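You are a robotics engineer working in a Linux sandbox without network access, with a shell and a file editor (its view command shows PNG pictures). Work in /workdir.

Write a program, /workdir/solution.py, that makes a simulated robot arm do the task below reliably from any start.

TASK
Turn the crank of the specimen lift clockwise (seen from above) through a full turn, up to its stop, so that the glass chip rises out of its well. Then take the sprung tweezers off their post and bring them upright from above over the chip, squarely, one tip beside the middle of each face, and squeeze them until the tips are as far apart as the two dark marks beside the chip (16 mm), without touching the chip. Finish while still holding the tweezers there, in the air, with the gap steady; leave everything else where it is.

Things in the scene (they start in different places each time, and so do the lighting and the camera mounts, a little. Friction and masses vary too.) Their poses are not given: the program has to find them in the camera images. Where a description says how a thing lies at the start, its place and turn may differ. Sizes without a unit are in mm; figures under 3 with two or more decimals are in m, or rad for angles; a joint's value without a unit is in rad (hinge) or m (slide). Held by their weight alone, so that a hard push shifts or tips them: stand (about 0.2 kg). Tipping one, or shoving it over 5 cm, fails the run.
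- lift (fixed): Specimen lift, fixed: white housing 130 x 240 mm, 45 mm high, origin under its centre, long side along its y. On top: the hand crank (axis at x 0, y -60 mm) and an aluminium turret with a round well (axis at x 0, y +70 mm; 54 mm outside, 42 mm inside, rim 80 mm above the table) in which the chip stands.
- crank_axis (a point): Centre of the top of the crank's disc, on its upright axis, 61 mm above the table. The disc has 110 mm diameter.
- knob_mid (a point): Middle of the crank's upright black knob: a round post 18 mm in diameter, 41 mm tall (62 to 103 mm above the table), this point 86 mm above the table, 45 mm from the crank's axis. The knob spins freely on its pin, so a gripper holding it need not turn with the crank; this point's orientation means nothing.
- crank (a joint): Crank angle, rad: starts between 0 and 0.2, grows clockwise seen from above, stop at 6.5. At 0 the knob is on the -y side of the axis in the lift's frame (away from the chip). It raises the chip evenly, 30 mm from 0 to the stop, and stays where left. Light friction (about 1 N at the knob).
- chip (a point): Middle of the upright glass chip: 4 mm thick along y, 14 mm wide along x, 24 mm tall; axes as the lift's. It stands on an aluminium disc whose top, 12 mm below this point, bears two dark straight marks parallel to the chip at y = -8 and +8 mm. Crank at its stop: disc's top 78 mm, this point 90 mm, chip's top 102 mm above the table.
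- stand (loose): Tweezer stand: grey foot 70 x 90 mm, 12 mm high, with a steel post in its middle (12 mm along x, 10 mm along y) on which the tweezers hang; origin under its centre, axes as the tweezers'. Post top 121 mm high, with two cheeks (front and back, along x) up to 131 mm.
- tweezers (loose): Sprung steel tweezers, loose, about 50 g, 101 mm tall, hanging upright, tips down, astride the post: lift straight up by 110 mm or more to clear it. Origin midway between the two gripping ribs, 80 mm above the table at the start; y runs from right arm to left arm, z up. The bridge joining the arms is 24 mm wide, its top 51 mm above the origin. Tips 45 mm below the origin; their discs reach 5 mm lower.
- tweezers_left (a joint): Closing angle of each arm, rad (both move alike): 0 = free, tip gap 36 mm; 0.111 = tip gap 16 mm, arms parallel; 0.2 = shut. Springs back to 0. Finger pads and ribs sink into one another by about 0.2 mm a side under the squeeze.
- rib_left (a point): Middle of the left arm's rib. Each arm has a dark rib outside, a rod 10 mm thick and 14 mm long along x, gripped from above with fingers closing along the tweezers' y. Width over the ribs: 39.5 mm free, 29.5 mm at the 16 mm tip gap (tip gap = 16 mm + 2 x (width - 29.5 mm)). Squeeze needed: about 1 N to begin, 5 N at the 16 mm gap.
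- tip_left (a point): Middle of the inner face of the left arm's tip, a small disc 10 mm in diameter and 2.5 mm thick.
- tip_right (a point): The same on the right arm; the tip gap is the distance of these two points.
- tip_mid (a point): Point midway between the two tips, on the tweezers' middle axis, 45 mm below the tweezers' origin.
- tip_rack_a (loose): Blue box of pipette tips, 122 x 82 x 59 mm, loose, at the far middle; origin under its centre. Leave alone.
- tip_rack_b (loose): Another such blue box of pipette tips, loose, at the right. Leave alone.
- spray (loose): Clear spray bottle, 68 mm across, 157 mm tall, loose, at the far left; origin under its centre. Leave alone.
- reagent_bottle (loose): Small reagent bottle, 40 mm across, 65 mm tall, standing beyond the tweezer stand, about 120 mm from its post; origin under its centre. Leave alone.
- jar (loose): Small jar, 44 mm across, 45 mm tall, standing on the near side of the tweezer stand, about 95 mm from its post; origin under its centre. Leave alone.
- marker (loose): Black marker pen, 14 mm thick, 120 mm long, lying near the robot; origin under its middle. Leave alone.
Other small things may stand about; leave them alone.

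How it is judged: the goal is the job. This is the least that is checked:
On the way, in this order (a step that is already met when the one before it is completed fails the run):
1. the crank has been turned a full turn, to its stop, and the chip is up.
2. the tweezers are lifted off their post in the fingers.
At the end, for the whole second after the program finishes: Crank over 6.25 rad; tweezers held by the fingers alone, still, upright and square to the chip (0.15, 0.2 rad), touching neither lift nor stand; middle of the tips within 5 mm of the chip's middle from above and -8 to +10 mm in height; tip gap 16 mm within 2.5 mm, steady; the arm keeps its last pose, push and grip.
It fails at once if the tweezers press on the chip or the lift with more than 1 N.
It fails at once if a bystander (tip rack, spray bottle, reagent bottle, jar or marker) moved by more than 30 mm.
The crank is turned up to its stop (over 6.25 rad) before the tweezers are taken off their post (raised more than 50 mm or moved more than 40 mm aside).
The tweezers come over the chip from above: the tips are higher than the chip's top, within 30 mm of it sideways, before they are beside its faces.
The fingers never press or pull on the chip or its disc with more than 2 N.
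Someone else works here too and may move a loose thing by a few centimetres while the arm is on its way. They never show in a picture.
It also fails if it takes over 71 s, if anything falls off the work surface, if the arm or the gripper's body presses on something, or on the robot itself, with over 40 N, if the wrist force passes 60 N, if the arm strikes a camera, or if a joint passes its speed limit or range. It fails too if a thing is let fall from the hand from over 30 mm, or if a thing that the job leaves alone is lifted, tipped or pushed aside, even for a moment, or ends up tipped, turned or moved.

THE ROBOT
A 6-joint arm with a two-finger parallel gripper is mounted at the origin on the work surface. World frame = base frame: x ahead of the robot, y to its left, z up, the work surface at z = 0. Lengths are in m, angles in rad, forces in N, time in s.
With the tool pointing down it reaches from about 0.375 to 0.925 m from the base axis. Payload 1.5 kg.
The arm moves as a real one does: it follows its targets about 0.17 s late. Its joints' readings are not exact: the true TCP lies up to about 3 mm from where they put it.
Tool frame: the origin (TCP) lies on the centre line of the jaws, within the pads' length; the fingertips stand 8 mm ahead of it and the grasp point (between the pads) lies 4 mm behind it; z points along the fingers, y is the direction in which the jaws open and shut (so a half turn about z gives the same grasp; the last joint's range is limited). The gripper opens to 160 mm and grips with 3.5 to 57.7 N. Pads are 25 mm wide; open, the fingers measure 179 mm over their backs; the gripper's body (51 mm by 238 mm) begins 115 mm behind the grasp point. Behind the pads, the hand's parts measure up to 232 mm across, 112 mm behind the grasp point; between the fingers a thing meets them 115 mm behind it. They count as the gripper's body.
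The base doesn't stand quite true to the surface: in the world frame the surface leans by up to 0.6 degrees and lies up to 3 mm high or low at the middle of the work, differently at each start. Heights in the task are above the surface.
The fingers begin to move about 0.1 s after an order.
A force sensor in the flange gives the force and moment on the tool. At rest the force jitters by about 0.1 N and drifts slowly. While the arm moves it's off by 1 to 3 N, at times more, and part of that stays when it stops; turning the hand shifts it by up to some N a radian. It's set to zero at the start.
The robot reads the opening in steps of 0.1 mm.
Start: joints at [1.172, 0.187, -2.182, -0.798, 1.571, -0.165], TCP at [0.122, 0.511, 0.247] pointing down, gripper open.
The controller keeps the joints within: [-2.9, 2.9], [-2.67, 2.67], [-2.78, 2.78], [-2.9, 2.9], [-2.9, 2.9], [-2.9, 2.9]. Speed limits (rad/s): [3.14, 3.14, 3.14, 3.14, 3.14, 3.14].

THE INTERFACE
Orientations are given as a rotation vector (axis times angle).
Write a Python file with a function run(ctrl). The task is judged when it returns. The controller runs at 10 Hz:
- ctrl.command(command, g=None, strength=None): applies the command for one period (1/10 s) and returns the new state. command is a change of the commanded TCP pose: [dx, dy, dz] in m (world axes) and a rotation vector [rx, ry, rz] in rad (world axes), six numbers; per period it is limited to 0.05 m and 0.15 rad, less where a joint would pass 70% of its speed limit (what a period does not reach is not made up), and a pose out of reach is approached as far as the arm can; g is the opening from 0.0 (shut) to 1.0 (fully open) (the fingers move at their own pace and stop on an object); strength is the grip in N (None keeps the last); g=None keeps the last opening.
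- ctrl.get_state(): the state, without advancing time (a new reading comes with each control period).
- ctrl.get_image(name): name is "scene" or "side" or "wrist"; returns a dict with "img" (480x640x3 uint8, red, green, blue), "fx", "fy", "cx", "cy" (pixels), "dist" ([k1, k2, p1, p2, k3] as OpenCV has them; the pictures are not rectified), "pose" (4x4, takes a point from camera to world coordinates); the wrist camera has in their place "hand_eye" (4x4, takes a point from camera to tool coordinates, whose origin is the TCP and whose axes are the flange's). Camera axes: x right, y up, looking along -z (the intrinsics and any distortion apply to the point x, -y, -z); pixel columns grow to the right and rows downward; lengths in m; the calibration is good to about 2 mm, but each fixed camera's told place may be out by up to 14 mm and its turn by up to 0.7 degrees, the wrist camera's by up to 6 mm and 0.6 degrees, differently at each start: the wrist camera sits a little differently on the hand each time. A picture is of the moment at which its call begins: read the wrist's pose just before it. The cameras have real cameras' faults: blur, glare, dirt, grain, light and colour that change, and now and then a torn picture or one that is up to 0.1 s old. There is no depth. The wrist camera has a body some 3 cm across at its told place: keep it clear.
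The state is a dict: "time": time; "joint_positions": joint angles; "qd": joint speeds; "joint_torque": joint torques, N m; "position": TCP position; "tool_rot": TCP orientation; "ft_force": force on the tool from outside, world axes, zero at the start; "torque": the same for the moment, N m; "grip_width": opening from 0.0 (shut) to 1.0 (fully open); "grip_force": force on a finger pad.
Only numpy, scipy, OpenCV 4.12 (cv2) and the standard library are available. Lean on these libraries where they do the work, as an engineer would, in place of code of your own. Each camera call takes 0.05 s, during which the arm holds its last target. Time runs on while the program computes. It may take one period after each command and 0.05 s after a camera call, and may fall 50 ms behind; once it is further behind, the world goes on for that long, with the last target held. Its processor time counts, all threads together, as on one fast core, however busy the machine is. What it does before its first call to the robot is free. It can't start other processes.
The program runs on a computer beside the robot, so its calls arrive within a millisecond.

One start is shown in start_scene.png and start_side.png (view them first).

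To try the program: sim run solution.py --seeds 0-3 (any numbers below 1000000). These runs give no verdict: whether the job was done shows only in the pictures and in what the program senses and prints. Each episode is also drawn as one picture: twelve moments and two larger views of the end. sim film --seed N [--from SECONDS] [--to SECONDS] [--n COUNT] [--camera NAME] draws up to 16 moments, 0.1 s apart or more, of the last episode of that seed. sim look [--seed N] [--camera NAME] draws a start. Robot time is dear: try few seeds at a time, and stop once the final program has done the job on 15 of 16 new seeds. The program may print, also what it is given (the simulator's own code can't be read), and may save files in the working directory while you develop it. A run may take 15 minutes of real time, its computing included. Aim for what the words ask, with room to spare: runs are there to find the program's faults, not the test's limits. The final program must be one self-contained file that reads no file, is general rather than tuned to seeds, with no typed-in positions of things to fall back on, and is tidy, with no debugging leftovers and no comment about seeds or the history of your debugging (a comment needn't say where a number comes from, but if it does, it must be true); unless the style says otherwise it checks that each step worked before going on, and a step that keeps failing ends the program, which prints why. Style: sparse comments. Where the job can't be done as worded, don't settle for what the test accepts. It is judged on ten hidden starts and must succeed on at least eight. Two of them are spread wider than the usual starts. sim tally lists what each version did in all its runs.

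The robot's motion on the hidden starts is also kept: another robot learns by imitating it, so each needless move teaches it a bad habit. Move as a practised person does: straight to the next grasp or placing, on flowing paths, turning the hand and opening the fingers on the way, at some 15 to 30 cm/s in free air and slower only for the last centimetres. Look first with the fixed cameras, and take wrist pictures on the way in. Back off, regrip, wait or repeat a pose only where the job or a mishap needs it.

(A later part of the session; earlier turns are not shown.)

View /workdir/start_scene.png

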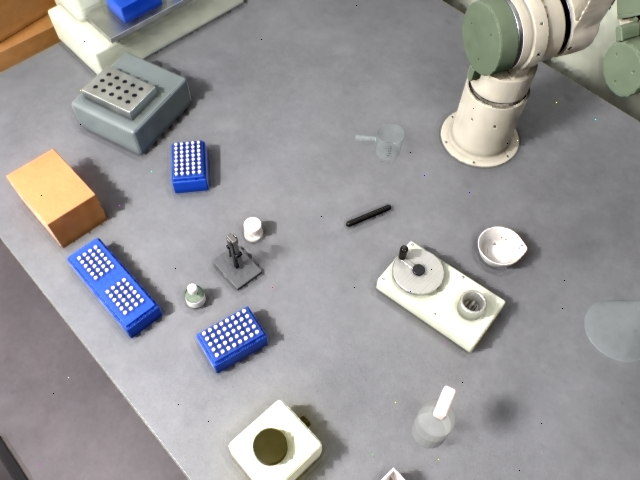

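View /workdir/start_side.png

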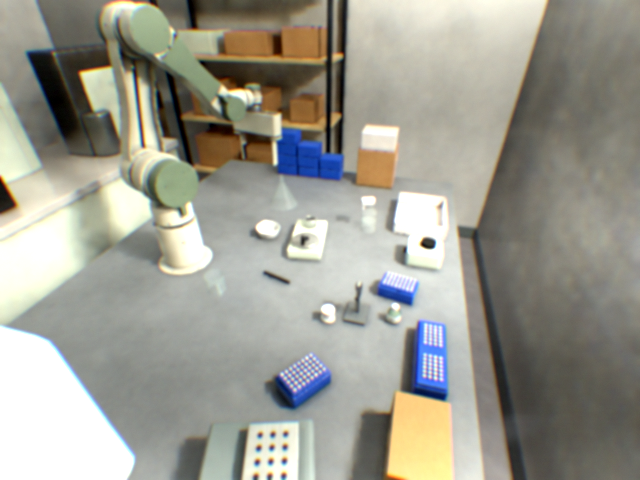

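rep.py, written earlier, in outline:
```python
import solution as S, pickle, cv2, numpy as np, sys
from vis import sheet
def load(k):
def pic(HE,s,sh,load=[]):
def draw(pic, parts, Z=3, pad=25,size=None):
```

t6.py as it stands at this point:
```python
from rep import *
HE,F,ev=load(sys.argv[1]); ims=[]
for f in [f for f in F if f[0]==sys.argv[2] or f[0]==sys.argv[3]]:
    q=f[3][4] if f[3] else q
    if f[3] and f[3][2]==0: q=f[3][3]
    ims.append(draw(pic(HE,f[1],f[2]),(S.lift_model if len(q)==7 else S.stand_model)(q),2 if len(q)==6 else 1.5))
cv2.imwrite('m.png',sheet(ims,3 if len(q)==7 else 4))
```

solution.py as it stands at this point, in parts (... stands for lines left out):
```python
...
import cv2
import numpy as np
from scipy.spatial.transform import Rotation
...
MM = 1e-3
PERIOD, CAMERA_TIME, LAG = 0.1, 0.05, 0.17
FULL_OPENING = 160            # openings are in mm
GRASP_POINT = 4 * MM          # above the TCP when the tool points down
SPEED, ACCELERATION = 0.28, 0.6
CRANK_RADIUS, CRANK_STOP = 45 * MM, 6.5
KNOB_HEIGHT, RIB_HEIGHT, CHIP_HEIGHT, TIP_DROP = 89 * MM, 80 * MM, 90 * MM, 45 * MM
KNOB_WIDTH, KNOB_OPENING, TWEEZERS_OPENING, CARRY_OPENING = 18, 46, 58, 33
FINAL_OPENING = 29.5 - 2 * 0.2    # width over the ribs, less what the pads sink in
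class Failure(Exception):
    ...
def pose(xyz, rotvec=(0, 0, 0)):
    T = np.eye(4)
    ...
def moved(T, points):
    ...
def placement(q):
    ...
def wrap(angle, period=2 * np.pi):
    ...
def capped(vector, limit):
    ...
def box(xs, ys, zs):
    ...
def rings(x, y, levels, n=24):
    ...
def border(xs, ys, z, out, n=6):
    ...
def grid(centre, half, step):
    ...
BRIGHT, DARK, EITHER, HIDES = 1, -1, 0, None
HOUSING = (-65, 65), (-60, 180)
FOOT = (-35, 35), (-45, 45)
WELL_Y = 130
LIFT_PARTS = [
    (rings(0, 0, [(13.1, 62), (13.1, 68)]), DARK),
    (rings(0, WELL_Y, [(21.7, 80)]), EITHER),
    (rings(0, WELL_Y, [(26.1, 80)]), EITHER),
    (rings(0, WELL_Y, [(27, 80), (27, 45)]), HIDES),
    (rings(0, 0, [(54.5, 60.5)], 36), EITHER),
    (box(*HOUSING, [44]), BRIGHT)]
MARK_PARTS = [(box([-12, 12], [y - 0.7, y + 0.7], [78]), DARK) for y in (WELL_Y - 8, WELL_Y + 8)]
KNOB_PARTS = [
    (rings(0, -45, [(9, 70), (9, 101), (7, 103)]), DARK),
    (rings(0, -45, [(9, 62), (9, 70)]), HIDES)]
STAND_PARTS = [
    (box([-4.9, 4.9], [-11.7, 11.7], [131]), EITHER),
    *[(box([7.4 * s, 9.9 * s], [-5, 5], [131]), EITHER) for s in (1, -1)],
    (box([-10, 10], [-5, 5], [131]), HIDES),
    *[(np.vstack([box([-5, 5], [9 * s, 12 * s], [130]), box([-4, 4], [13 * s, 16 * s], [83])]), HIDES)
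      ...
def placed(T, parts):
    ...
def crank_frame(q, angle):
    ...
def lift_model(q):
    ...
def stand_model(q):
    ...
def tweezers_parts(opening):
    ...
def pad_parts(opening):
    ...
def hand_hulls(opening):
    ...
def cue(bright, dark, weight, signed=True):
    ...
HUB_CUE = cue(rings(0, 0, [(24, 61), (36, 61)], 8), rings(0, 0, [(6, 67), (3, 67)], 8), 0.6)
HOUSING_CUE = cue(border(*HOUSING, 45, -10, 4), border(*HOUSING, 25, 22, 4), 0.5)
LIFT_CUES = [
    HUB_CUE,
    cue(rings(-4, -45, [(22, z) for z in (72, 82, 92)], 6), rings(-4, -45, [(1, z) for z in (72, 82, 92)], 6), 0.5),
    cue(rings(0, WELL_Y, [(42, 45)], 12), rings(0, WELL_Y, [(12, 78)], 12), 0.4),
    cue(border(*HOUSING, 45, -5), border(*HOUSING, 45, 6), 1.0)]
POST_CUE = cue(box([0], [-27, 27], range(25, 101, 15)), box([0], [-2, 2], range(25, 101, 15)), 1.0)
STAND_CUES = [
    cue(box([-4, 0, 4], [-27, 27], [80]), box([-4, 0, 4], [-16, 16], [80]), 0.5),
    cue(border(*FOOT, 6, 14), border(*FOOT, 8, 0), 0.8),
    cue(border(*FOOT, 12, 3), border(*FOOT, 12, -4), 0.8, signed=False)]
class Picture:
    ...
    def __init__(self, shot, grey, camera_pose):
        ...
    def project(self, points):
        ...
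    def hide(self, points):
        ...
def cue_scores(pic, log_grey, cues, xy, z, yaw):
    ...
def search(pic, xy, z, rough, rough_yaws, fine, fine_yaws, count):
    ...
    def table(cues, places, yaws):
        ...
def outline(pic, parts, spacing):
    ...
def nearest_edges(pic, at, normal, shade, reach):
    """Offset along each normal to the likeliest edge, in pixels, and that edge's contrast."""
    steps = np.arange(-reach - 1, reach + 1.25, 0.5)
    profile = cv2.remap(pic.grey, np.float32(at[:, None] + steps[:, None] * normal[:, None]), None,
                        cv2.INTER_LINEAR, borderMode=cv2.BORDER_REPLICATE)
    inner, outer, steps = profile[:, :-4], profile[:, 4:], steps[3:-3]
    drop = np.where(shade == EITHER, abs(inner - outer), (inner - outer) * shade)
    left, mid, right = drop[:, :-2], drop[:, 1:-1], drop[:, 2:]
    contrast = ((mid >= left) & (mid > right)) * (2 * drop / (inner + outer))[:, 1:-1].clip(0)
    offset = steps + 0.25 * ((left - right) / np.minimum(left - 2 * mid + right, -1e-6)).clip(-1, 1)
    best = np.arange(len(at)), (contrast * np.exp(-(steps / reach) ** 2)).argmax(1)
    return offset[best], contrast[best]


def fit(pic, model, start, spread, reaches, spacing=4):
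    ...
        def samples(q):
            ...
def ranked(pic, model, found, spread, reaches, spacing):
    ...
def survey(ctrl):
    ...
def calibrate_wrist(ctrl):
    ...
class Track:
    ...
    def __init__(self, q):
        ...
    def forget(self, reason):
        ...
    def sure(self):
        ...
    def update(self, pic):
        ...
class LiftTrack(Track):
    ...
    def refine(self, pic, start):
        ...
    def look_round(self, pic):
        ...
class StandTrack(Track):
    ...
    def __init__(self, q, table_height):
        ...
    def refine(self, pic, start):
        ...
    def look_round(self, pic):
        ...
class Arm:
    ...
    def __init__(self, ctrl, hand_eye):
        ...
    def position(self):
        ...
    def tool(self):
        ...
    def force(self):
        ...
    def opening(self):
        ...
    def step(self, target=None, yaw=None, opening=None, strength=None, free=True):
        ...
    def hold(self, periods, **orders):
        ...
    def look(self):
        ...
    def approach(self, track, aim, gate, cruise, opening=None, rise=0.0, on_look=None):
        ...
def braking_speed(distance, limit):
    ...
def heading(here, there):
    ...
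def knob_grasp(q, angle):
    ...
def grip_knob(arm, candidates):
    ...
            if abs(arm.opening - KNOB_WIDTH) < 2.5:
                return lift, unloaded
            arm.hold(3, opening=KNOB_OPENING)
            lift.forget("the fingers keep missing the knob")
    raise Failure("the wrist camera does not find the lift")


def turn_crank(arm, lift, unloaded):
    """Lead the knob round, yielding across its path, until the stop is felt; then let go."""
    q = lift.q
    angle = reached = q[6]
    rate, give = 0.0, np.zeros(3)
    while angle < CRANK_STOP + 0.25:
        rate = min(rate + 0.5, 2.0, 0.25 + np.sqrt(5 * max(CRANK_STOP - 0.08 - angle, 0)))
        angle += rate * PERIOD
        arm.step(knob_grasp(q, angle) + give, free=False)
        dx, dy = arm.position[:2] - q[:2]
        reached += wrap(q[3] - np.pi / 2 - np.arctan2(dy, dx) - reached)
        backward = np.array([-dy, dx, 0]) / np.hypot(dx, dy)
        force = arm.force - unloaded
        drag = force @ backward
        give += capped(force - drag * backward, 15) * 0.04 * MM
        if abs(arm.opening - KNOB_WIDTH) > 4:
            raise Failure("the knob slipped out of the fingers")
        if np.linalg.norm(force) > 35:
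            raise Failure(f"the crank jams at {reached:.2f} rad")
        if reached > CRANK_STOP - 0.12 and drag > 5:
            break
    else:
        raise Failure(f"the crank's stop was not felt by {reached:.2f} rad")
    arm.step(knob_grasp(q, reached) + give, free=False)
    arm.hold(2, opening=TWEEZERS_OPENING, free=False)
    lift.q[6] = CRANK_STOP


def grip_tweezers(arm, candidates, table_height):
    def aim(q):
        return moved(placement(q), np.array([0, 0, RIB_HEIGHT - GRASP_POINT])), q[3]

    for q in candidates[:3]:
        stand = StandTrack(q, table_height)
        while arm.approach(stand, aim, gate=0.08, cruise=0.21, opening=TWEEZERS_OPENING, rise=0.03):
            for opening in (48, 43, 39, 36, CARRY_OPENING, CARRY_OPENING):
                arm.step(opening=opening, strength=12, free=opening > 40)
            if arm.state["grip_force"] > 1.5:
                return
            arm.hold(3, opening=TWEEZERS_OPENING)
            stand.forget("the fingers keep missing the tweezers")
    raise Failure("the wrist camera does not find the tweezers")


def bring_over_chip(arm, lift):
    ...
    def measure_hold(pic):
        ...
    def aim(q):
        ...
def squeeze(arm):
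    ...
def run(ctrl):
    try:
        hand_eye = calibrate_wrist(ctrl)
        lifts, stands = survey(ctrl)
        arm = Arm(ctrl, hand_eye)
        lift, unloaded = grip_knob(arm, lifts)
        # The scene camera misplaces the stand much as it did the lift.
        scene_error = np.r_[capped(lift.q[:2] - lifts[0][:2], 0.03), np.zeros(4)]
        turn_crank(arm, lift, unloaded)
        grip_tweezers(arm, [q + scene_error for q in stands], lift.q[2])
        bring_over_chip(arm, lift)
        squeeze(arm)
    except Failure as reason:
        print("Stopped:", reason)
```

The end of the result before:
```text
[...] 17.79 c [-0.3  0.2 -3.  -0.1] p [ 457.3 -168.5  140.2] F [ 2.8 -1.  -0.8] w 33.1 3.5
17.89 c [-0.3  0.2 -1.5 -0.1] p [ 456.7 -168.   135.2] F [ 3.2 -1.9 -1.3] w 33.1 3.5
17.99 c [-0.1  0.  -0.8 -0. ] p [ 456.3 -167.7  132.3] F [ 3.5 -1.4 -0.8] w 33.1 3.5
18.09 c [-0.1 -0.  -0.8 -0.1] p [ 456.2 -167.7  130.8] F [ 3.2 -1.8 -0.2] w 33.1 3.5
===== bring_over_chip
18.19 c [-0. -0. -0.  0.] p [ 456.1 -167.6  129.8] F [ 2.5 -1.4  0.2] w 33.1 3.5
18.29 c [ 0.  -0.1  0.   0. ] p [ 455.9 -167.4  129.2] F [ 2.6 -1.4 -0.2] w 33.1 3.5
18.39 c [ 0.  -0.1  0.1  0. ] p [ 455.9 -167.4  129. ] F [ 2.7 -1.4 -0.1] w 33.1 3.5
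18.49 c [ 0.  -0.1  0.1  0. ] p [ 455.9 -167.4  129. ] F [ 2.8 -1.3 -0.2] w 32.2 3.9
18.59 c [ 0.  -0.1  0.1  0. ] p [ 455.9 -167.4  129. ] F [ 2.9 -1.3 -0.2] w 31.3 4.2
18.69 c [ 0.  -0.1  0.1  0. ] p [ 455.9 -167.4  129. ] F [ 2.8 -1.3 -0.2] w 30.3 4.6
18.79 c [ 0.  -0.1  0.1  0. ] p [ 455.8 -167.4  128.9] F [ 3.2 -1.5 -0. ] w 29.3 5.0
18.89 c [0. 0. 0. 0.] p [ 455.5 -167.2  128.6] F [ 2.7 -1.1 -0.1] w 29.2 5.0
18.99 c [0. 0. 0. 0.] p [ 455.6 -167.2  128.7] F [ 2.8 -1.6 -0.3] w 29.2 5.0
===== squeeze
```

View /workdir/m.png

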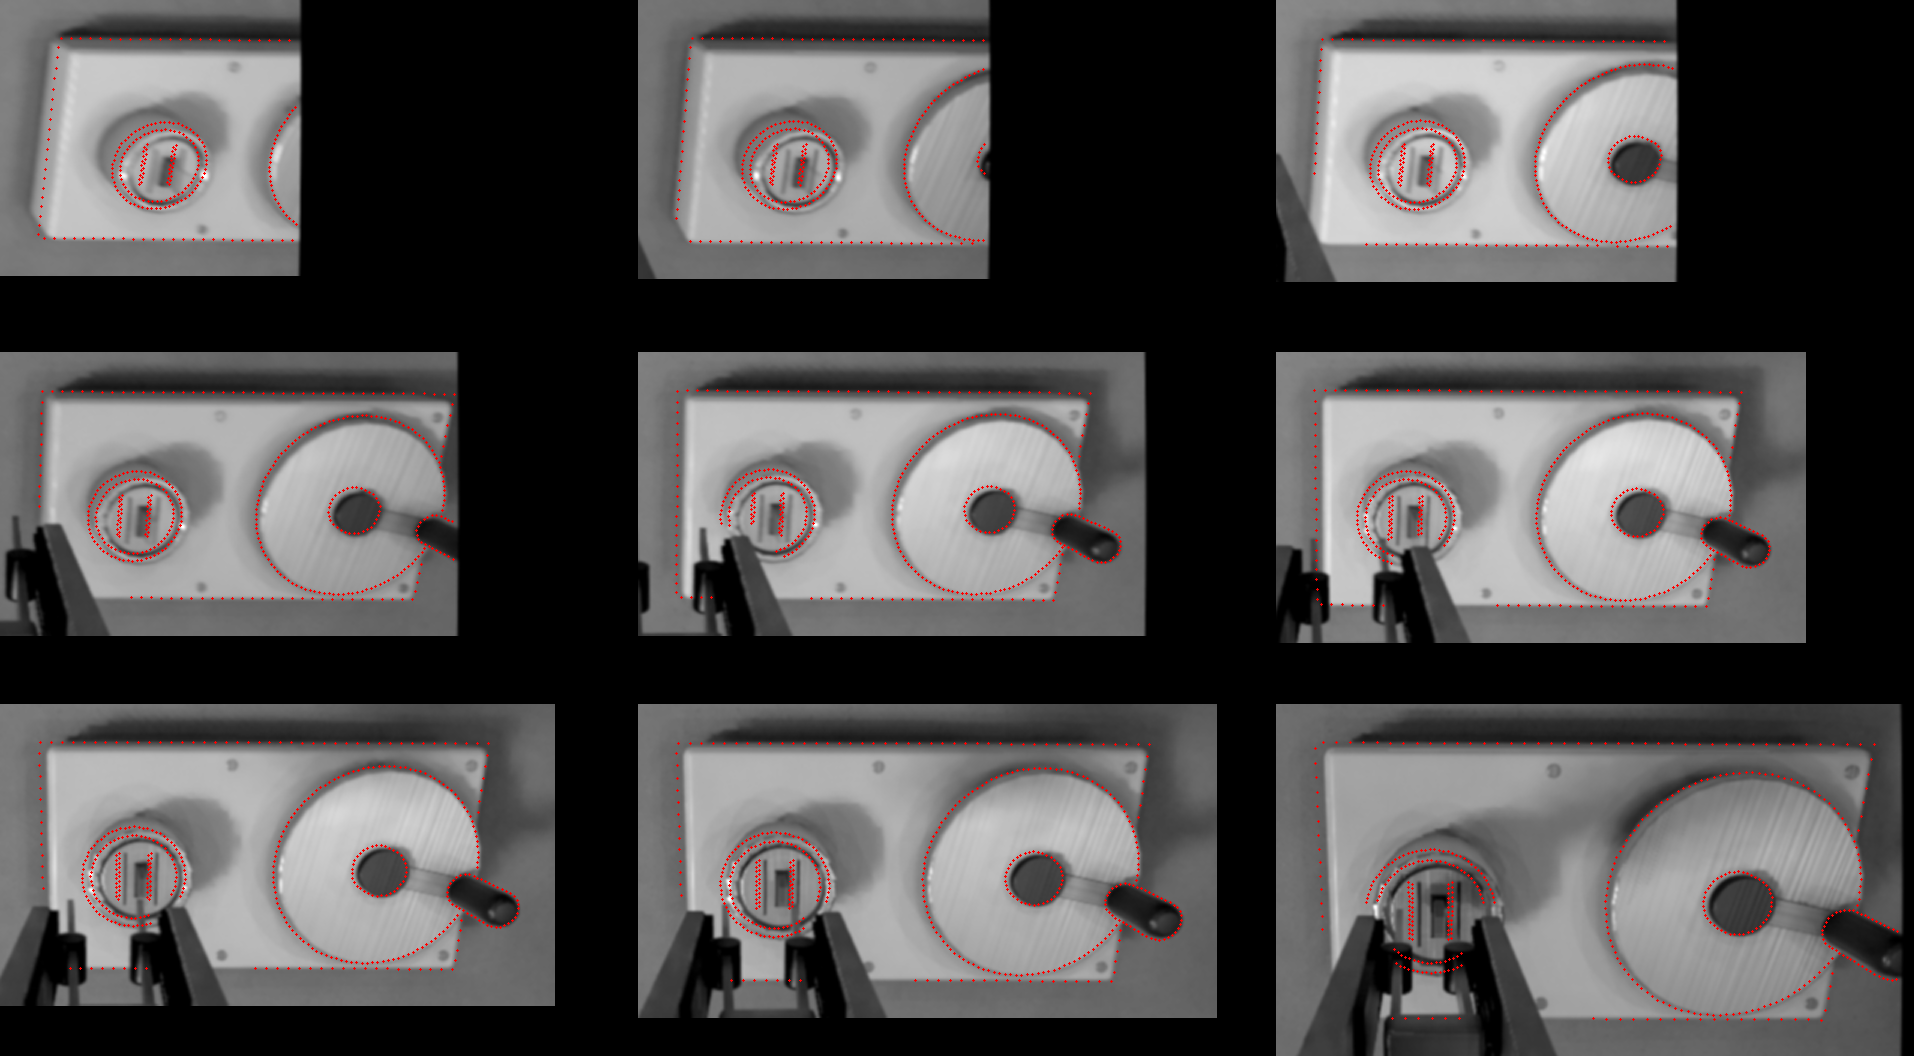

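```bash
cd /workdir; cat > bench.py <<'E'
from rep import *
import glob,os
from multiprocessing import Pool
src=open('solution.py').read()
def variant(power):
    ns={}; exec(src.replace("(contrast * np.exp(","(contrast * (inner+outer)[:,1:-1]**%g * np.exp("%power),ns); return ns
V={p:variant(p) for p in (0,.5,1)}
SP={7:[0.01,0.01,0.004,0.05,0.005,0.005,0.1],6:[0.01,0.01,0.002,0.1,0.004,0.004]}
CF=[(p,r) for p in V for r in ([6,4,3],[12,6,4,3],[12,9,6,4,3])]
def one(k):
    HE,F,ev=load(k); rng=np.random.default_rng(0); out=[]
    for ph in('survey','turn_crank','grip_tweezers'):
        G=[f for f in F if f[0]==ph and f[3]]; q0=G[-1][3][4].copy()
        if ph=='grip_tweezers': q0=[f for f in F if f[0]=='survey'][-1][3][4].copy(); q0[6]=6.5
        q0[4:6]=0; n=len(q0); m=S.lift_model if n==7 else S.stand_model
        for f in G[::2]:
            p=pic(HE,f[1],f[2])
            if ph=='grip_tweezers': p.hide(S.moved(S.pose(f[1]['position'],f[1]['tool_rot'])@S.pose([0,0,-.004],[np.pi,0,0]),S.box([-9,9],[-17,17],[-51,54])))
            qt,okt=S.fit(p,m,q0,SP[n],[4,3,3],4 if n==7 else 3)
            pt=np.array([0,.13,.09]) if ph=='grip_tweezers' else np.array([0,0,.08])
            for _ in range(3):
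                st=q0+np.r_[rng.uniform(-1,1,4)*[.005,.005,.004,.03 if n==7 else .1],np.zeros(n-4)]
                row=[]
                for pw,r in CF:
                    q,ok=V[pw]['fit'](p,m,st,SP[n],r,4 if n==7 else 3)
                    e=S.moved(S.placement(q),pt)-S.moved(S.placement(q0),pt)
                    row.append((np.hypot(*e[:2])*1e3,e[2]*1e3,ok,okt))
                out.append((ph,row))
    return out
ks=[os.path.basename(f)[1:-4] for f in glob.glob('d/r*.pkl')]
R=sum(Pool(4).map(one,ks),[])
for ph in('survey','turn_crank','grip_tweezers'):
    A=np.array([r for p,r in R if p==ph]); print(ph,len(A))
    for i,c in enumerate(CF):
        a=A[:,i]; bad=(a[:,0]>3)|(abs(a[:,1])>5)
        print('  ',c,'bad %.3f'%bad.mean(),'bad&q>.5 %.3f'%(bad&(a[:,2]>.5)).mean(),'bad&q>.6 %.3f'%(bad&(a[:,2]>.6)).mean(),'xy %.2f z %.2f %.2f'%(a[~bad,0].mean(),a[~bad,1].mean(),a[~bad,1].std()),'good q pct',np.percentile(a[~bad,2]*100,[2,10,50]))
E
OMP_NUM_THREADS=1 OPENBLAS_NUM_THREADS=1 python3 bench.py; python3 t6.py 10182_4943 turn_crank x
```

View /workdir/m.png

```text
survey 135
   (0, [6, 4, 3]) bad 0.163 bad&q>.5 0.044 bad&q>.6 0.007 xy 0.88 z -0.44 1.44 good q pct [30.4 49.8 68.9]
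   (0, [12, 6, 4, 3]) bad 0.007 bad&q>.5 0.007 bad&q>.6 0.000 xy 0.81 z -0.68 1.33 good q pct [57.3 61.7 72.4]
   (0, [12, 9, 6, 4, 3]) bad 0.007 bad&q>.5 0.007 bad&q>.6 0.000 xy 0.81 z -0.65 1.31 good q pct [57.4 60.8 72.4]
   (0.5, [6, 4, 3]) bad 0.170 bad&q>.5 0.059 bad&q>.6 0.007 xy 0.88 z -0.47 1.45 good q pct [31.4 53.1 69. ]
   (0.5, [12, 6, 4, 3]) bad 0.007 bad&q>.5 0.007 bad&q>.6 0.000 xy 0.82 z -0.71 1.31 good q pct [57.9 62.2 72.4]
   (0.5, [12, 9, 6, 4, 3]) bad 0.007 bad&q>.5 0.007 bad&q>.6 0.000 xy 0.81 z -0.65 1.31 good q pct [57.6 62.1 72.4]
   (1, [6, 4, 3]) bad 0.156 bad&q>.5 0.052 bad&q>.6 0.007 xy 0.90 z -0.39 1.59 good q pct [31.3 44.4 69. ]
   (1, [12, 6, 4, 3]) bad 0.007 bad&q>.5 0.007 bad&q>.6 0.000 xy 0.83 z -0.75 1.29 good q pct [56.6 61.2 72.5]
   (1, [12, 9, 6, 4, 3]) bad 0.007 bad&q>.5 0.007 bad&q>.6 0.000 xy 0.81 z -0.69 1.26 good q pct [58.5 61.2 72.2]
turn_crank 144
   (0, [6, 4, 3]) bad 0.250 bad&q>.5 0.125 bad&q>.6 0.076 xy 0.95 z 1.14 1.90 good q pct [37.6 45.4 74. ]
   (0, [12, 6, 4, 3]) bad 0.028 bad&q>.5 0.028 bad&q>.6 0.021 xy 0.72 z 0.70 1.49 good q pct [58.9 68.8 82.8]
   (0, [12, 9, 6, 4, 3]) bad 0.007 bad&q>.5 0.007 bad&q>.6 0.000 xy 0.71 z 0.73 1.48 good q pct [61.8 69.9 82.7]
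   (0.5, [6, 4, 3]) bad 0.243 bad&q>.5 0.132 bad&q>.6 0.056 xy 0.95 z 1.13 1.89 good q pct [36.8 44.2 74.6]
   (0.5, [12, 6, 4, 3]) bad 0.042 bad&q>.5 0.042 bad&q>.6 0.014 xy 0.71 z 0.68 1.48 good q pct [62.2 69.3 83.2]
   (0.5, [12, 9, 6, 4, 3]) bad 0.014 bad&q>.5 0.014 bad&q>.6 0.000 xy 0.70 z 0.71 1.48 good q pct [61.4 70.1 82.9]
   (1, [6, 4, 3]) bad 0.243 bad&q>.5 0.118 bad&q>.6 0.056 xy 0.95 z 1.14 1.89 good q pct [36.8 44.6 73.9]
   (1, [12, 6, 4, 3]) bad 0.056 bad&q>.5 0.049 bad&q>.6 0.021 xy 0.69 z 0.67 1.48 good q pct [62.5 69.7 82.9]
   (1, [12, 9, 6, 4, 3]) bad 0.021 bad&q>.5 0.014 bad&q>.6 0.000 xy 0.69 z 0.69 1.47 good q pct [63.1 71.  83. ]
grip_tweezers 114
   (0, [6, 4, 3]) bad 0.316 bad&q>.5 0.254 bad&q>.6 0.184 xy 1.14 z -1.24 1.03 good q pct [51.4 52.5 71.3]
   (0, [12, 6, 4, 3]) bad 0.193 bad&q>.5 0.184 bad&q>.6 0.132 xy 1.03 z -1.42 0.98 good q pct [51.7 60.5 73.2]
   (0, [12, 9, 6, 4, 3]) bad 0.149 bad&q>.5 0.132 bad&q>.6 0.079 xy 1.01 z -1.51 1.04 good q pct [58.3 63.6 73.3]
   (0.5, [6, 4, 3]) bad 0.298 bad&q>.5 0.263 bad&q>.6 0.175 xy 1.21 z -1.26 1.02 good q pct [51.2 53.1 71.8]
   (0.5, [12, 6, 4, 3]) bad 0.211 bad&q>.5 0.193 bad&q>.6 0.175 xy 1.09 z -1.46 1.02 good q pct [56.4 61.6 73.7]
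   (0.5, [12, 9, 6, 4, 3]) bad 0.202 bad&q>.5 0.184 bad&q>.6 0.175 xy 1.13 z -1.56 1.11 good q pct [56.5 64.5 74. ]
   (1, [6, 4, 3]) bad 0.316 bad&q>.5 0.281 bad&q>.6 0.184 xy 1.18 z -1.27 1.02 good q pct [51.3 53.9 71.9]
   (1, [12, 6, 4, 3]) bad 0.263 bad&q>.5 0.254 bad&q>.6 0.246 xy 1.21 z -1.61 1.20 good q pct [56.  62.2 74.1]
   (1, [12, 9, 6, 4, 3]) bad 0.298 bad&q>.5 0.272 bad&q>.6 0.272 xy 1.17 z -1.57 1.14 good q pct [57.6 65.2 74.3]
```

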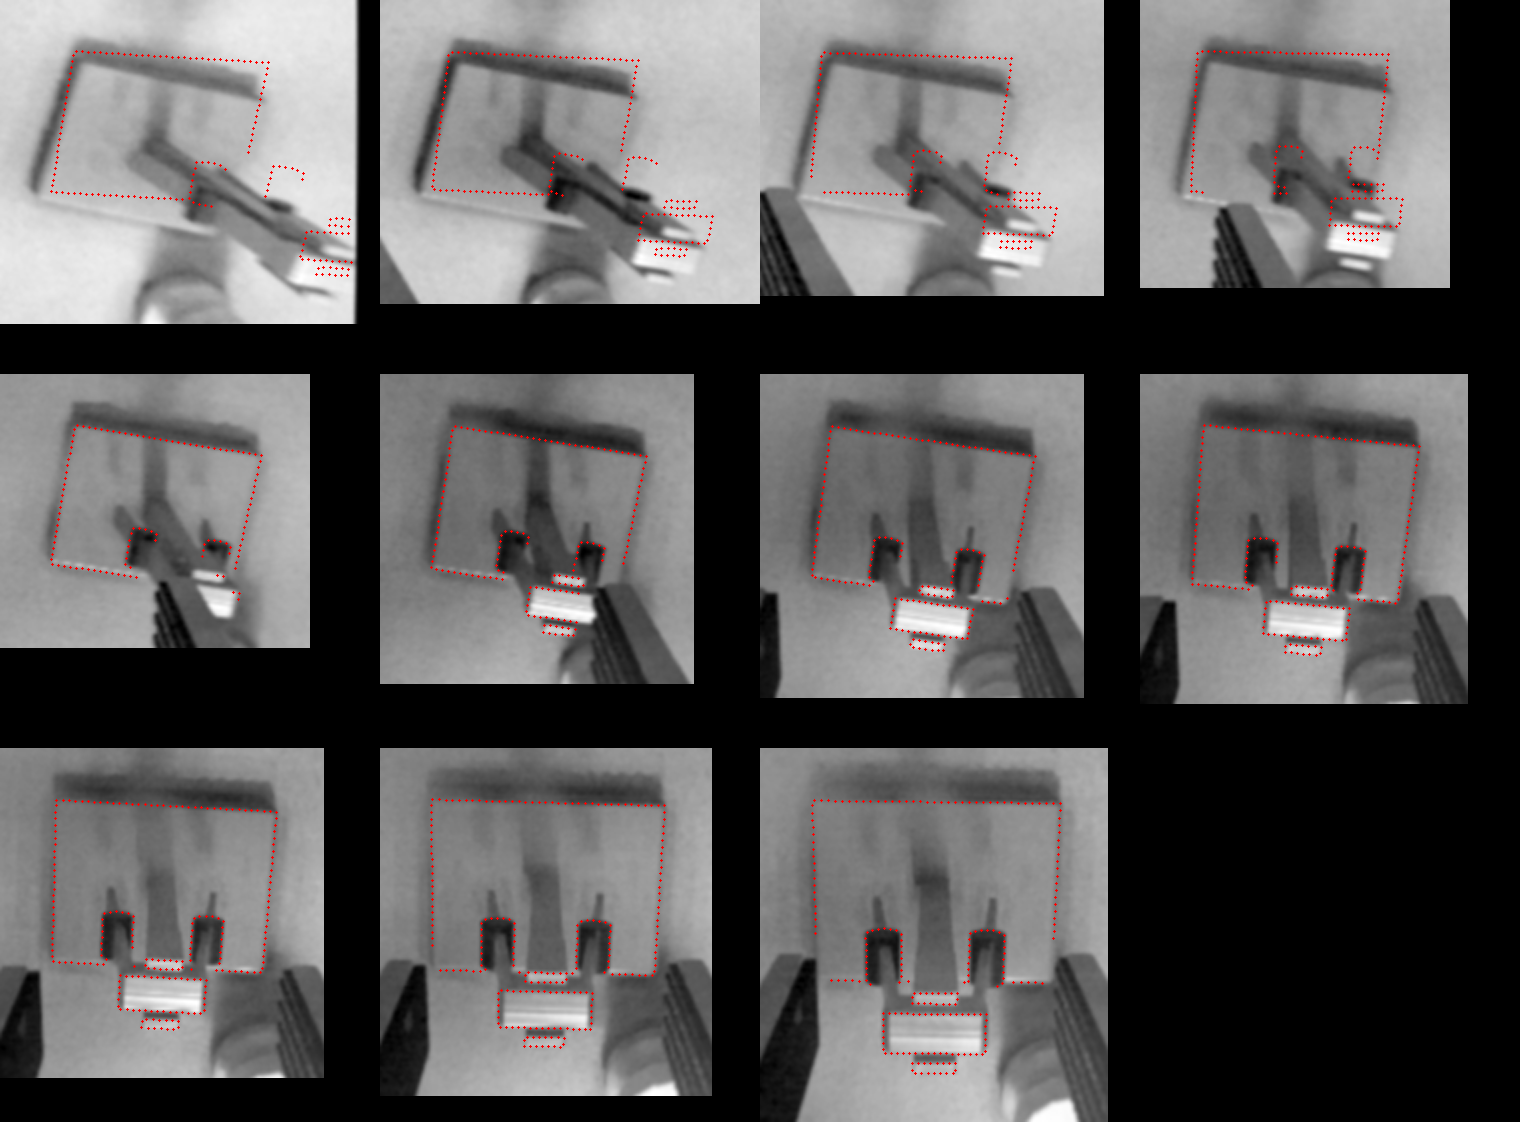

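```bash
cd /workdir; cat > bench2.py <<'E'
from rep import *
from solution import *
import glob,os
from multiprocessing import Pool
SP=[0.01,0.01,0.004,0.05,0.005,0.005,0.1]
hub,inner,outer,tur,disc,hous=LIFT_PARTS
innerD=(rings(0,WELL_Y,[(21.3,80)]),DARK)
def mk(P): return lambda q: placed(crank_frame(q,q[6]),KNOB_PARTS)+placed(placement(q),P)
coarse=mk([hub,tur,disc,hous]); coarseD=mk([hub,innerD,tur,disc,hous])
CF={'all':[(lift_model,[12,9,6,4,3])],'nomarks':[(mk(LIFT_PARTS),[12,9,6,4,3])],'coarse':[(coarse,[12,9,6,4,3])],'coarseD':[(coarseD,[12,9,6,4,3])],
 'c+all':[(coarse,[12,9,6,4]),(lift_model,[3,3])],'cD+all':[(coarseD,[12,9,6,4]),(lift_model,[3,3])]}
rib_c=cue(np.vstack([box([-4,0,4],[-25,25],[80]),box([13],[-18,-12,12,18],[78])]),np.vstack([box([-4,0,4],[-17.5,17.5],[80]),box([5],[-18,-12,12,18],[80])]),.7)
bridge=cue(border((-5,5),(-12,12),131,2.5,3),border((-5,5),(-12,12),131,-2.5,3),.5,False)
footE=STAND_CUES[2]; footD=STAND_CUES[1]
footB=cue(border(*FOOT,12,-4),border(*FOOT,12,3),.6)
post=cue(box([-18,18],[-5,5],[12]),box([0,0.1],[-2,2],[25]),.4)
SC={'old':STAND_CUES,'rib+E':[rib_c,footE],'rib+E+bridge':[rib_c,footE,bridge],'rib+E+B+bridge':[rib_c,footE,footB,bridge],'all':[rib_c,footE,footB,footD,bridge]}
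def one(k):
    HE,F,ev=load(k); rng=np.random.default_rng(0); out=[]
    for ph in('survey','grip_tweezers'):
        G=[f for f in F if f[0]==ph and f[3]]; q0=[f for f in F if f[0]=='survey'][-1][3][4].copy()
        if ph=='grip_tweezers':  q0[6]=6.5
        q0[4:6]=0
        for f in G[1::2]:
            p=pic(HE,f[1],f[2])
            if ph=='grip_tweezers': p.hide(S.moved(S.pose(f[1]['position'],f[1]['tool_rot'])@S.pose([0,0,-.004],[np.pi,0,0]),S.box([-9,9],[-17,17],[-51,54])))
            pt=np.array([0,.13,.09]) if ph=='grip_tweezers' else np.array([0,0,.08])
            for _ in range(3):
                st=q0+np.r_[rng.uniform(-1,1,4)*[.005,.005,.004,.03],np.zeros(3)]; row=[]
                for c in CF.values():
                    q=st
                    for m,r in c: q,ok=fit(p,m,np.r_[q[:4],0,0,q[6]],SP,r)
                    e=S.moved(S.placement(q),pt)-S.moved(S.placement(q0),pt)
                    row.append((np.hypot(*e[:2])*1e3,e[2]*1e3,ok))
                out.append((ph,row))
    G=[f for f in F if f[0]=='turn_crank' and f[3]]; q0=G[-1][3][4]
    for f in G[:8]:
        p=pic(HE,f[1],f[2]); row=[]; c=q0[:2]+rng.uniform(-.04,.04,2); yaws=np.arange(0,np.pi,np.pi/24)
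        for C in SC.values():
            r=[fit(p,stand_model,q,[0.01,0.01,0.002,0.1,0.004,0.004],[12,9,6,4,3],3) for _,q in search(p,grid(c,.08,.005),q0[2],C,yaws[::2],C,yaws,3)[:2]]
            q,ok=max(r,key=lambda x:x[1]); row.append((np.hypot(*(q-q0)[:2])*1e3+10*(abs(wrap(q[3]-q0[3],np.pi))>.05),(q-q0)[2]*1e3,ok))
        out.append(('stand',row))
    return out
ks=[os.path.basename(f)[1:-4] for f in glob.glob('d/r*.pkl')]
R=sum(Pool(4).map(one,ks),[])
for ph in('survey','grip_tweezers','stand'):
    A=np.array([r for p,r in R if p==ph]); print(ph,len(A))
    for i,c in enumerate(SC if ph=='stand' else CF):
        a=A[:,i]; bad=(a[:,0]>3)|(abs(a[:,1])>6)
        print('  %15s'%c,'bad %.3f'%bad.mean(),'bad&q>.5 %.3f'%(bad&(a[:,2]>.5)).mean(),'bad&q>.6 %.3f'%(bad&(a[:,2]>.6)).mean(),'xy %.2f z %.2f %.2f'%(a[~bad,0].mean(),a[~bad,1].mean(),a[~bad,1].std()),'good q pct',np.percentile(a[~bad,2]*100,[2,10,50]))
E
OMP_NUM_THREADS=1 OPENBLAS_NUM_THREADS=1 python3 bench2.py
```

```text
survey 114
              all bad 0.000 bad&q>.5 0.000 bad&q>.6 0.000 xy 0.66 z -0.61 1.18 good q pct [60.2 64.  73.8]
          nomarks bad 0.000 bad&q>.5 0.000 bad&q>.6 0.000 xy 0.66 z -0.61 1.18 good q pct [60.2 64.  73.8]
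           coarse bad 0.000 bad&q>.5 0.000 bad&q>.6 0.000 xy 0.81 z -1.47 1.12 good q pct [67.  72.3 82. ]
          coarseD bad 0.000 bad&q>.5 0.000 bad&q>.6 0.000 xy 0.73 z -1.06 1.14 good q pct [62.2 68.  76.3]
            c+all bad 0.000 bad&q>.5 0.000 bad&q>.6 0.000 xy 0.69 z -1.00 1.20 good q pct [61.  64.6 74.3]
           cD+all bad 0.000 bad&q>.5 0.000 bad&q>.6 0.000 xy 0.68 z -0.77 1.22 good q pct [63.2 65.7 73.6]
grip_tweezers 108
              all bad 0.222 bad&q>.5 0.222 bad&q>.6 0.213 xy 1.20 z -1.51 1.07 good q pct [60.4 65.8 72.2]
          nomarks bad 0.213 bad&q>.5 0.213 bad&q>.6 0.213 xy 1.22 z -1.62 1.03 good q pct [57.4 64.5 74.9]
           coarse bad 0.231 bad&q>.5 0.231 bad&q>.6 0.204 xy 1.08 z -1.77 1.03 good q pct [66.1 68.4 76.2]
          coarseD bad 0.074 bad&q>.5 0.074 bad&q>.6 0.074 xy 0.85 z -1.41 0.85 good q pct [64.7 67.5 73.9]
            c+all bad 0.231 bad&q>.5 0.222 bad&q>.6 0.157 xy 1.02 z -1.55 1.10 good q pct [62.4 64.1 72.3]
           cD+all bad 0.074 bad&q>.5 0.074 bad&q>.6 0.074 xy 0.99 z -1.44 0.95 good q pct [65.3 66.9 72.5]
stand 72
              old bad 0.194 bad&q>.5 0.083 bad&q>.6 0.028 xy 0.70 z -0.12 0.72 good q pct [61.9 70.6 83. ]
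            rib+E bad 0.222 bad&q>.5 0.042 bad&q>.6 0.028 xy 0.59 z -0.09 0.73 good q pct [71.6 76.5 84. ]
     rib+E+bridge bad 0.264 bad&q>.5 0.056 bad&q>.6 0.028 xy 0.62 z -0.10 0.73 good q pct [68.  71.7 84. ]
   rib+E+B+bridge bad 0.153 bad&q>.5 0.000 bad&q>.6 0.000 xy 0.63 z -0.09 0.74 good q pct [68.2 75.7 83.7]
              all bad 0.042 bad&q>.5 0.014 bad&q>.6 0.014 xy 0.65 z -0.09 0.71 good q pct [67.4 71.9 84. ]
```

```bash
cd /workdir; cat > t7.py <<'E'
from rep import *
from solution import *
import glob,os
SP=[0.01,0.01,0.004,0.05,0.005,0.005,0.1]
hub,inner,outer,tur,disc,hous=LIFT_PARTS
innerD=(rings(0,WELL_Y,[(21.3,80)]),DARK); wall=(box(*HOUSING,[44,0]),BRIGHT)
def mk(P): return lambda q: placed(crank_frame(q,q[6]),KNOB_PARTS)+placed(placement(q),P)
M=[mk([hub,innerD,tur,disc,hous]),mk([hub,innerD,tur,disc,hous,wall]),mk([hub,innerD,tur,disc,wall]),mk([hub,innerD,tur,disc])]
ims=[]
for k in [os.path.basename(f)[1:-4] for f in sorted(glob.glob('d/r*.pkl'))]:
    HE,F,ev=load(k); print(k)
    G=[f for f in F if f[0] in('grip_tweezers','squeeze')]; q0=[f for f in F if f[0]=='survey'][-1][3][4].copy(); q0[6]=6.5;q0[4:6]=0
    for i,f in enumerate(G):
        if i not in (0,2,4,6,len(G)-2,len(G)-1): continue
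        p=pic(HE,f[1],f[2]);p.hide(S.moved(S.pose(f[1]['position'],f[1]['tool_rot'])@S.pose([0,0,-.004],[np.pi,0,0]),S.box([-9,9],[-17,17],[-51,54])))
        pt=np.array([0,.13,.09]); o=''
        for m in M:
            q,ok=fit(p,m,q0,SP,[12,9,6,4,3]); e=moved(placement(q),pt)-moved(placement(q0),pt); o+=' | %5.1f %5.1f %5.1f %.2f'%(*e*1e3,ok)
            if m is M[1] and i in(2,6) and len(ims)<12: ims.append(draw(p,m(q),1.5))
        print('  ',i,o)
cv2.imwrite('m.png',sheet(ims,4))
E
python3 t7.py
```

View /workdir/m.png

```text
10064_4887
   0  |  -0.1   0.8  -0.8 0.71 |  -3.2   4.3  -5.6 0.53 |  -2.5   3.3  -4.1 0.50 |   0.2  -0.6   1.6 0.62
   2  |  -0.4   0.3  -1.0 0.81 |  -0.9   0.8  -1.6 0.77 |  -1.7   1.2  -2.2 0.68 |   0.3  -0.3   2.0 0.83
   4  |  -0.4   0.4  -1.6 0.69 |  -0.7   0.5  -1.6 0.74 |  -1.0   0.6  -1.6 0.73 |   0.2   0.4   0.1 0.83
   6  |   0.6  -0.2  -1.9 0.62 |  -0.8   0.2  -2.3 0.73 |  -0.9   0.3  -2.3 0.75 |  -0.2   0.2  -1.5 0.80
   8  |   0.5  -0.6  -2.0 0.68 |  -0.9  -0.1  -2.3 0.73 |  -1.0  -0.1  -2.4 0.73 |  -0.3  -0.2  -1.9 0.79
   9  |   0.4  -0.8  -1.7 0.67 |  -0.9  -0.3  -2.0 0.76 |  -0.9  -0.3  -2.0 0.74 |  -0.6  -0.5  -2.1 0.82
10129_4910
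   0  |   2.0   2.1   2.6 0.63 |  -1.9  -3.1  -6.2 0.71 |  -2.5  -4.9  -8.0 0.75 |  -1.1   2.3   1.1 0.72
   2  |   0.3   0.3  -0.1 0.67 |  -1.1  -1.3  -3.0 0.73 |  -1.7  -2.3  -5.0 0.73 |  -0.3   2.1   3.2 0.77
   4  |  -0.8  -0.6  -1.0 0.70 |  -0.8  -0.6  -1.2 0.62 |  -2.5  -0.7  -2.2 0.61 |  -0.7   0.6   1.7 0.70
   6  |  -0.6  -0.7  -0.8 0.70 |  -0.7  -0.7  -0.9 0.64 |  -2.2  -0.8  -1.9 0.66 |  -0.2  -0.3   0.2 0.68
   7  |  -0.6  -0.7  -0.6 0.68 |  -0.6  -0.7  -0.6 0.61 |  -2.2  -1.2  -2.1 0.66 |  -0.4  -0.6  -0.3 0.74
   8  |  -0.6  -0.9  -0.1 0.70 |  -0.7  -0.9  -0.1 0.74 |  -0.8  -1.0  -0.3 0.70 |  -0.2  -0.8   0.0 0.75
10165_4781
   0  |  -2.6  -0.2  -5.0 0.81 |  -3.7  -1.5  -7.0 0.73 |  -5.2  -3.6  -9.2 0.71 |  -0.3   2.7   0.2 0.81
   2  |   3.2   1.7   3.7 0.48 |  -2.8  -1.4  -5.0 0.75 |  -3.1  -2.1  -5.9 0.80 |  -0.3   1.4   0.8 0.74
   4  |  -0.7  -1.6  -4.9 0.71 |  -2.5  -2.5  -6.9 0.85 |  -2.3  -2.0  -6.1 0.83 |  -1.6  -2.1  -5.9 0.86
   6  |   0.1  -0.5  -2.2 0.69 |  -1.6  -1.1  -4.8 0.69 |  -2.0  -1.5  -5.5 0.77 |  -1.4  -1.6  -5.4 0.88
   7  |   0.5  -0.3  -1.5 0.70 |  -0.6  -0.8  -3.3 0.63 |  -1.7  -1.3  -4.8 0.77 |  -1.3  -1.6  -5.1 0.82
   8  |   0.5  -0.3  -0.9 0.68 |  -0.8  -0.4  -2.1 0.66 |  -1.3  -0.9  -3.3 0.72 |  -1.8  -2.1  -5.2 0.75
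10182_4943
   0  |  -0.0   0.1  -0.3 0.78 |   0.0   0.3  -0.4 0.71 |   0.0   0.5  -0.7 0.71 |  -0.0  -0.1   1.1 0.71
   2  |  -0.4   0.7  -2.1 0.82 |  -0.4   0.7  -2.1 0.82 |  -0.4   0.7  -2.1 0.82 |  -0.3   0.7  -0.7 0.80
   4  |  -0.6   0.5  -2.6 0.82 |  -0.6   0.5  -2.6 0.82 |  -1.1   0.4  -3.1 0.83 |  -0.6   0.8  -1.2 0.85
   6  |  -0.6  -0.2  -2.5 0.73 |  -0.6  -0.2  -2.5 0.72 |  -1.7  -0.4  -3.5 0.82 |  -1.1  -0.3  -2.8 0.80
   7  |  -0.4   0.1  -1.9 0.68 |  -0.8   0.0  -2.2 0.68 |  -1.8  -0.5  -3.3 0.81 |  -1.0  -0.4  -2.9 0.84
   8  |  -0.2  -0.5  -1.6 0.67 |  -1.0  -0.7  -2.2 0.70 |  -1.7  -1.0  -2.9 0.77 |  -1.1  -0.8  -2.5 0.83
10208_4998
   0  |  -0.3   0.9  -2.0 0.84 |  -0.2   1.0  -2.2 0.65 |  -2.5   4.4  -6.1 0.51 |   1.4  -0.8   1.6 0.73
   2  |  -0.9   0.2  -1.3 0.82 |  -0.9   0.3  -1.4 0.65 |  -1.6   0.7  -1.9 0.50 |   1.5  -0.7   3.4 0.87
   4  |  -1.1   0.7  -1.4 0.70 |  -1.1   0.7  -1.4 0.67 |  -5.5   1.7  -1.3 0.60 |   0.8   0.7   1.4 0.75
   6  |  -1.4   0.6  -1.9 0.72 |  -1.4   0.6  -1.8 0.62 |  -4.6   1.3  -2.4 0.59 |  -0.7   0.4  -1.4 0.73
   7  |  -1.4   0.6  -2.0 0.77 |  -1.4   0.6  -1.7 0.64 |  -4.3   1.2  -2.0 0.58 |  -1.0   0.4  -1.5 0.74
   8  |  -1.5   0.5  -1.4 0.66 |  -1.5   0.4  -1.4 0.66 |  -4.5   1.0  -1.7 0.60 |  -1.3   0.1  -1.5 0.69
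10220_4770
   0  |   7.7  13.1  14.1 0.30 |  -1.7  -0.5  -4.7 0.60 |  -4.0  -3.8  -8.8 0.81 |  -0.4   3.3   0.3 0.76
   2  |   2.1   5.1   4.7 0.55 |  -1.0  -0.7  -3.8 0.71 |  -1.8  -1.3  -4.9 0.76 |   0.3   2.6   1.5 0.81
   4  |   0.8   0.6  -1.1 0.72 |  -0.7  -0.4  -2.5 0.75 |  -1.2  -0.6  -2.9 0.74 |   0.8   0.9   0.1 0.75
   6  |   0.8   0.0  -1.4 0.75 |   0.5  -0.1  -1.5 0.71 |  -1.0  -0.8  -2.3 0.67 |   0.6   0.2  -0.6 0.79
   8  |   0.9  -0.0  -1.3 0.73 |   0.2  -0.3  -1.7 0.70 |  -0.7  -0.9  -2.2 0.69 |   0.7   0.2  -0.4 0.74
   9  |   1.3   0.3  -0.7 0.56 |   0.3  -0.2  -1.4 0.66 |  -0.6  -0.7  -1.6 0.69 |   0.8   0.1  -0.6 0.76
10284_5192
   0  |  -0.2   0.7  -0.9 0.67 |  -1.0   1.3  -2.3 0.69 |  -1.1   1.6  -2.6 0.75 |  -0.9   0.9  -0.6 0.63
   2  |  -0.5   0.9  -2.0 0.70 |  -1.3   1.2  -2.9 0.72 |  -1.3   1.1  -2.8 0.81 |  -0.4   0.9  -0.1 0.77
   4  |  -0.3   0.4  -1.4 0.66 |  -0.8   0.5  -1.9 0.74 |  -1.4   0.6  -2.1 0.76 |  -0.4   0.7   0.4 0.84
   6  |  -0.1   0.0  -0.7 0.74 |  -0.2   0.0  -0.8 0.73 |  -1.6   0.0  -1.9 0.75 |  -0.5  -0.0  -0.9 0.82
   7  |   0.1  -0.1  -0.1 0.68 |  -0.0  -0.1  -0.2 0.66 |  -1.4  -0.0  -1.2 0.73 |  -0.4  -0.2  -0.7 0.76
   8  |   0.2  -0.5   0.0 0.69 |  -0.3  -0.4  -0.3 0.62 |  -1.5  -0.6  -1.4 0.73 |  -0.6  -0.9  -1.4 0.80
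10481_5004
   0  |   0.0   0.3  -1.4 0.62 |  -1.2   0.3  -2.8 0.68 |  -2.1   1.1  -4.3 0.79 |  -0.5   0.1  -0.6 0.75
   2  |  -0.6   0.3  -2.3 0.67 |  -1.5   0.2  -2.7 0.74 |  -1.7   0.2  -2.7 0.78 |  -1.1   0.4  -0.5 0.74
   4  |  -0.4  -0.1  -1.6 0.70 |  -1.1  -0.4  -2.1 0.77 |  -1.6  -0.5  -2.2 0.83 |  -0.7   0.1   0.0 0.90
   6  |  -0.1  -0.1  -0.2 0.68 |  -0.2  -0.2  -0.3 0.68 |  -1.5  -0.9  -1.4 0.72 |  -0.5  -0.4  -0.7 0.84
   7  |   0.2  -0.2   0.0 0.69 |  -0.4  -0.3  -0.3 0.67 |  -1.2  -0.7  -0.7 0.74 |  -0.5  -0.8  -1.1 0.85
   8  |   0.5  -0.4   0.2 0.68 |  -1.0  -0.7  -0.2 0.73 |  -1.1  -0.9  -0.5 0.73 |  -0.5  -1.4  -1.5 0.86
9928_4754
   0  |  -0.8  -1.6  -0.8 0.80 |  -0.9  -1.8  -0.9 0.66 |  -1.2  -4.2  -2.7 0.69 |  -0.8   0.7   3.4 0.61
   2  |  -0.8  -1.1  -1.0 0.78 |  -0.8  -1.6  -1.7 0.79 |  -0.9  -2.3  -2.4 0.80 |  -0.6  -1.1  -0.7 0.73
   4  |  -0.6  -0.5  -0.5 0.84 |  -0.6  -0.5  -0.5 0.84 |  -0.6  -0.5  -0.5 0.84 |  -1.2  -0.9  -1.7 0.81
   6  |  -0.3  -0.4  -0.1 0.78 |  -0.3  -0.4  -0.1 0.80 |  -1.6  -0.4  -1.2 0.82 |  -0.9  -0.7  -1.6 0.88
   7  |  -0.2  -0.4   0.1 0.73 |  -0.4  -0.4  -0.2 0.67 |  -1.7  -0.4  -1.2 0.78 |  -1.0  -0.7  -1.4 0.84
   8  |   0.2  -0.5   0.8 0.66 |  -0.9  -0.4  -0.0 0.76 |  -1.3  -0.5  -0.6 0.74 |  -0.7  -0.5  -0.3 0.79
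```

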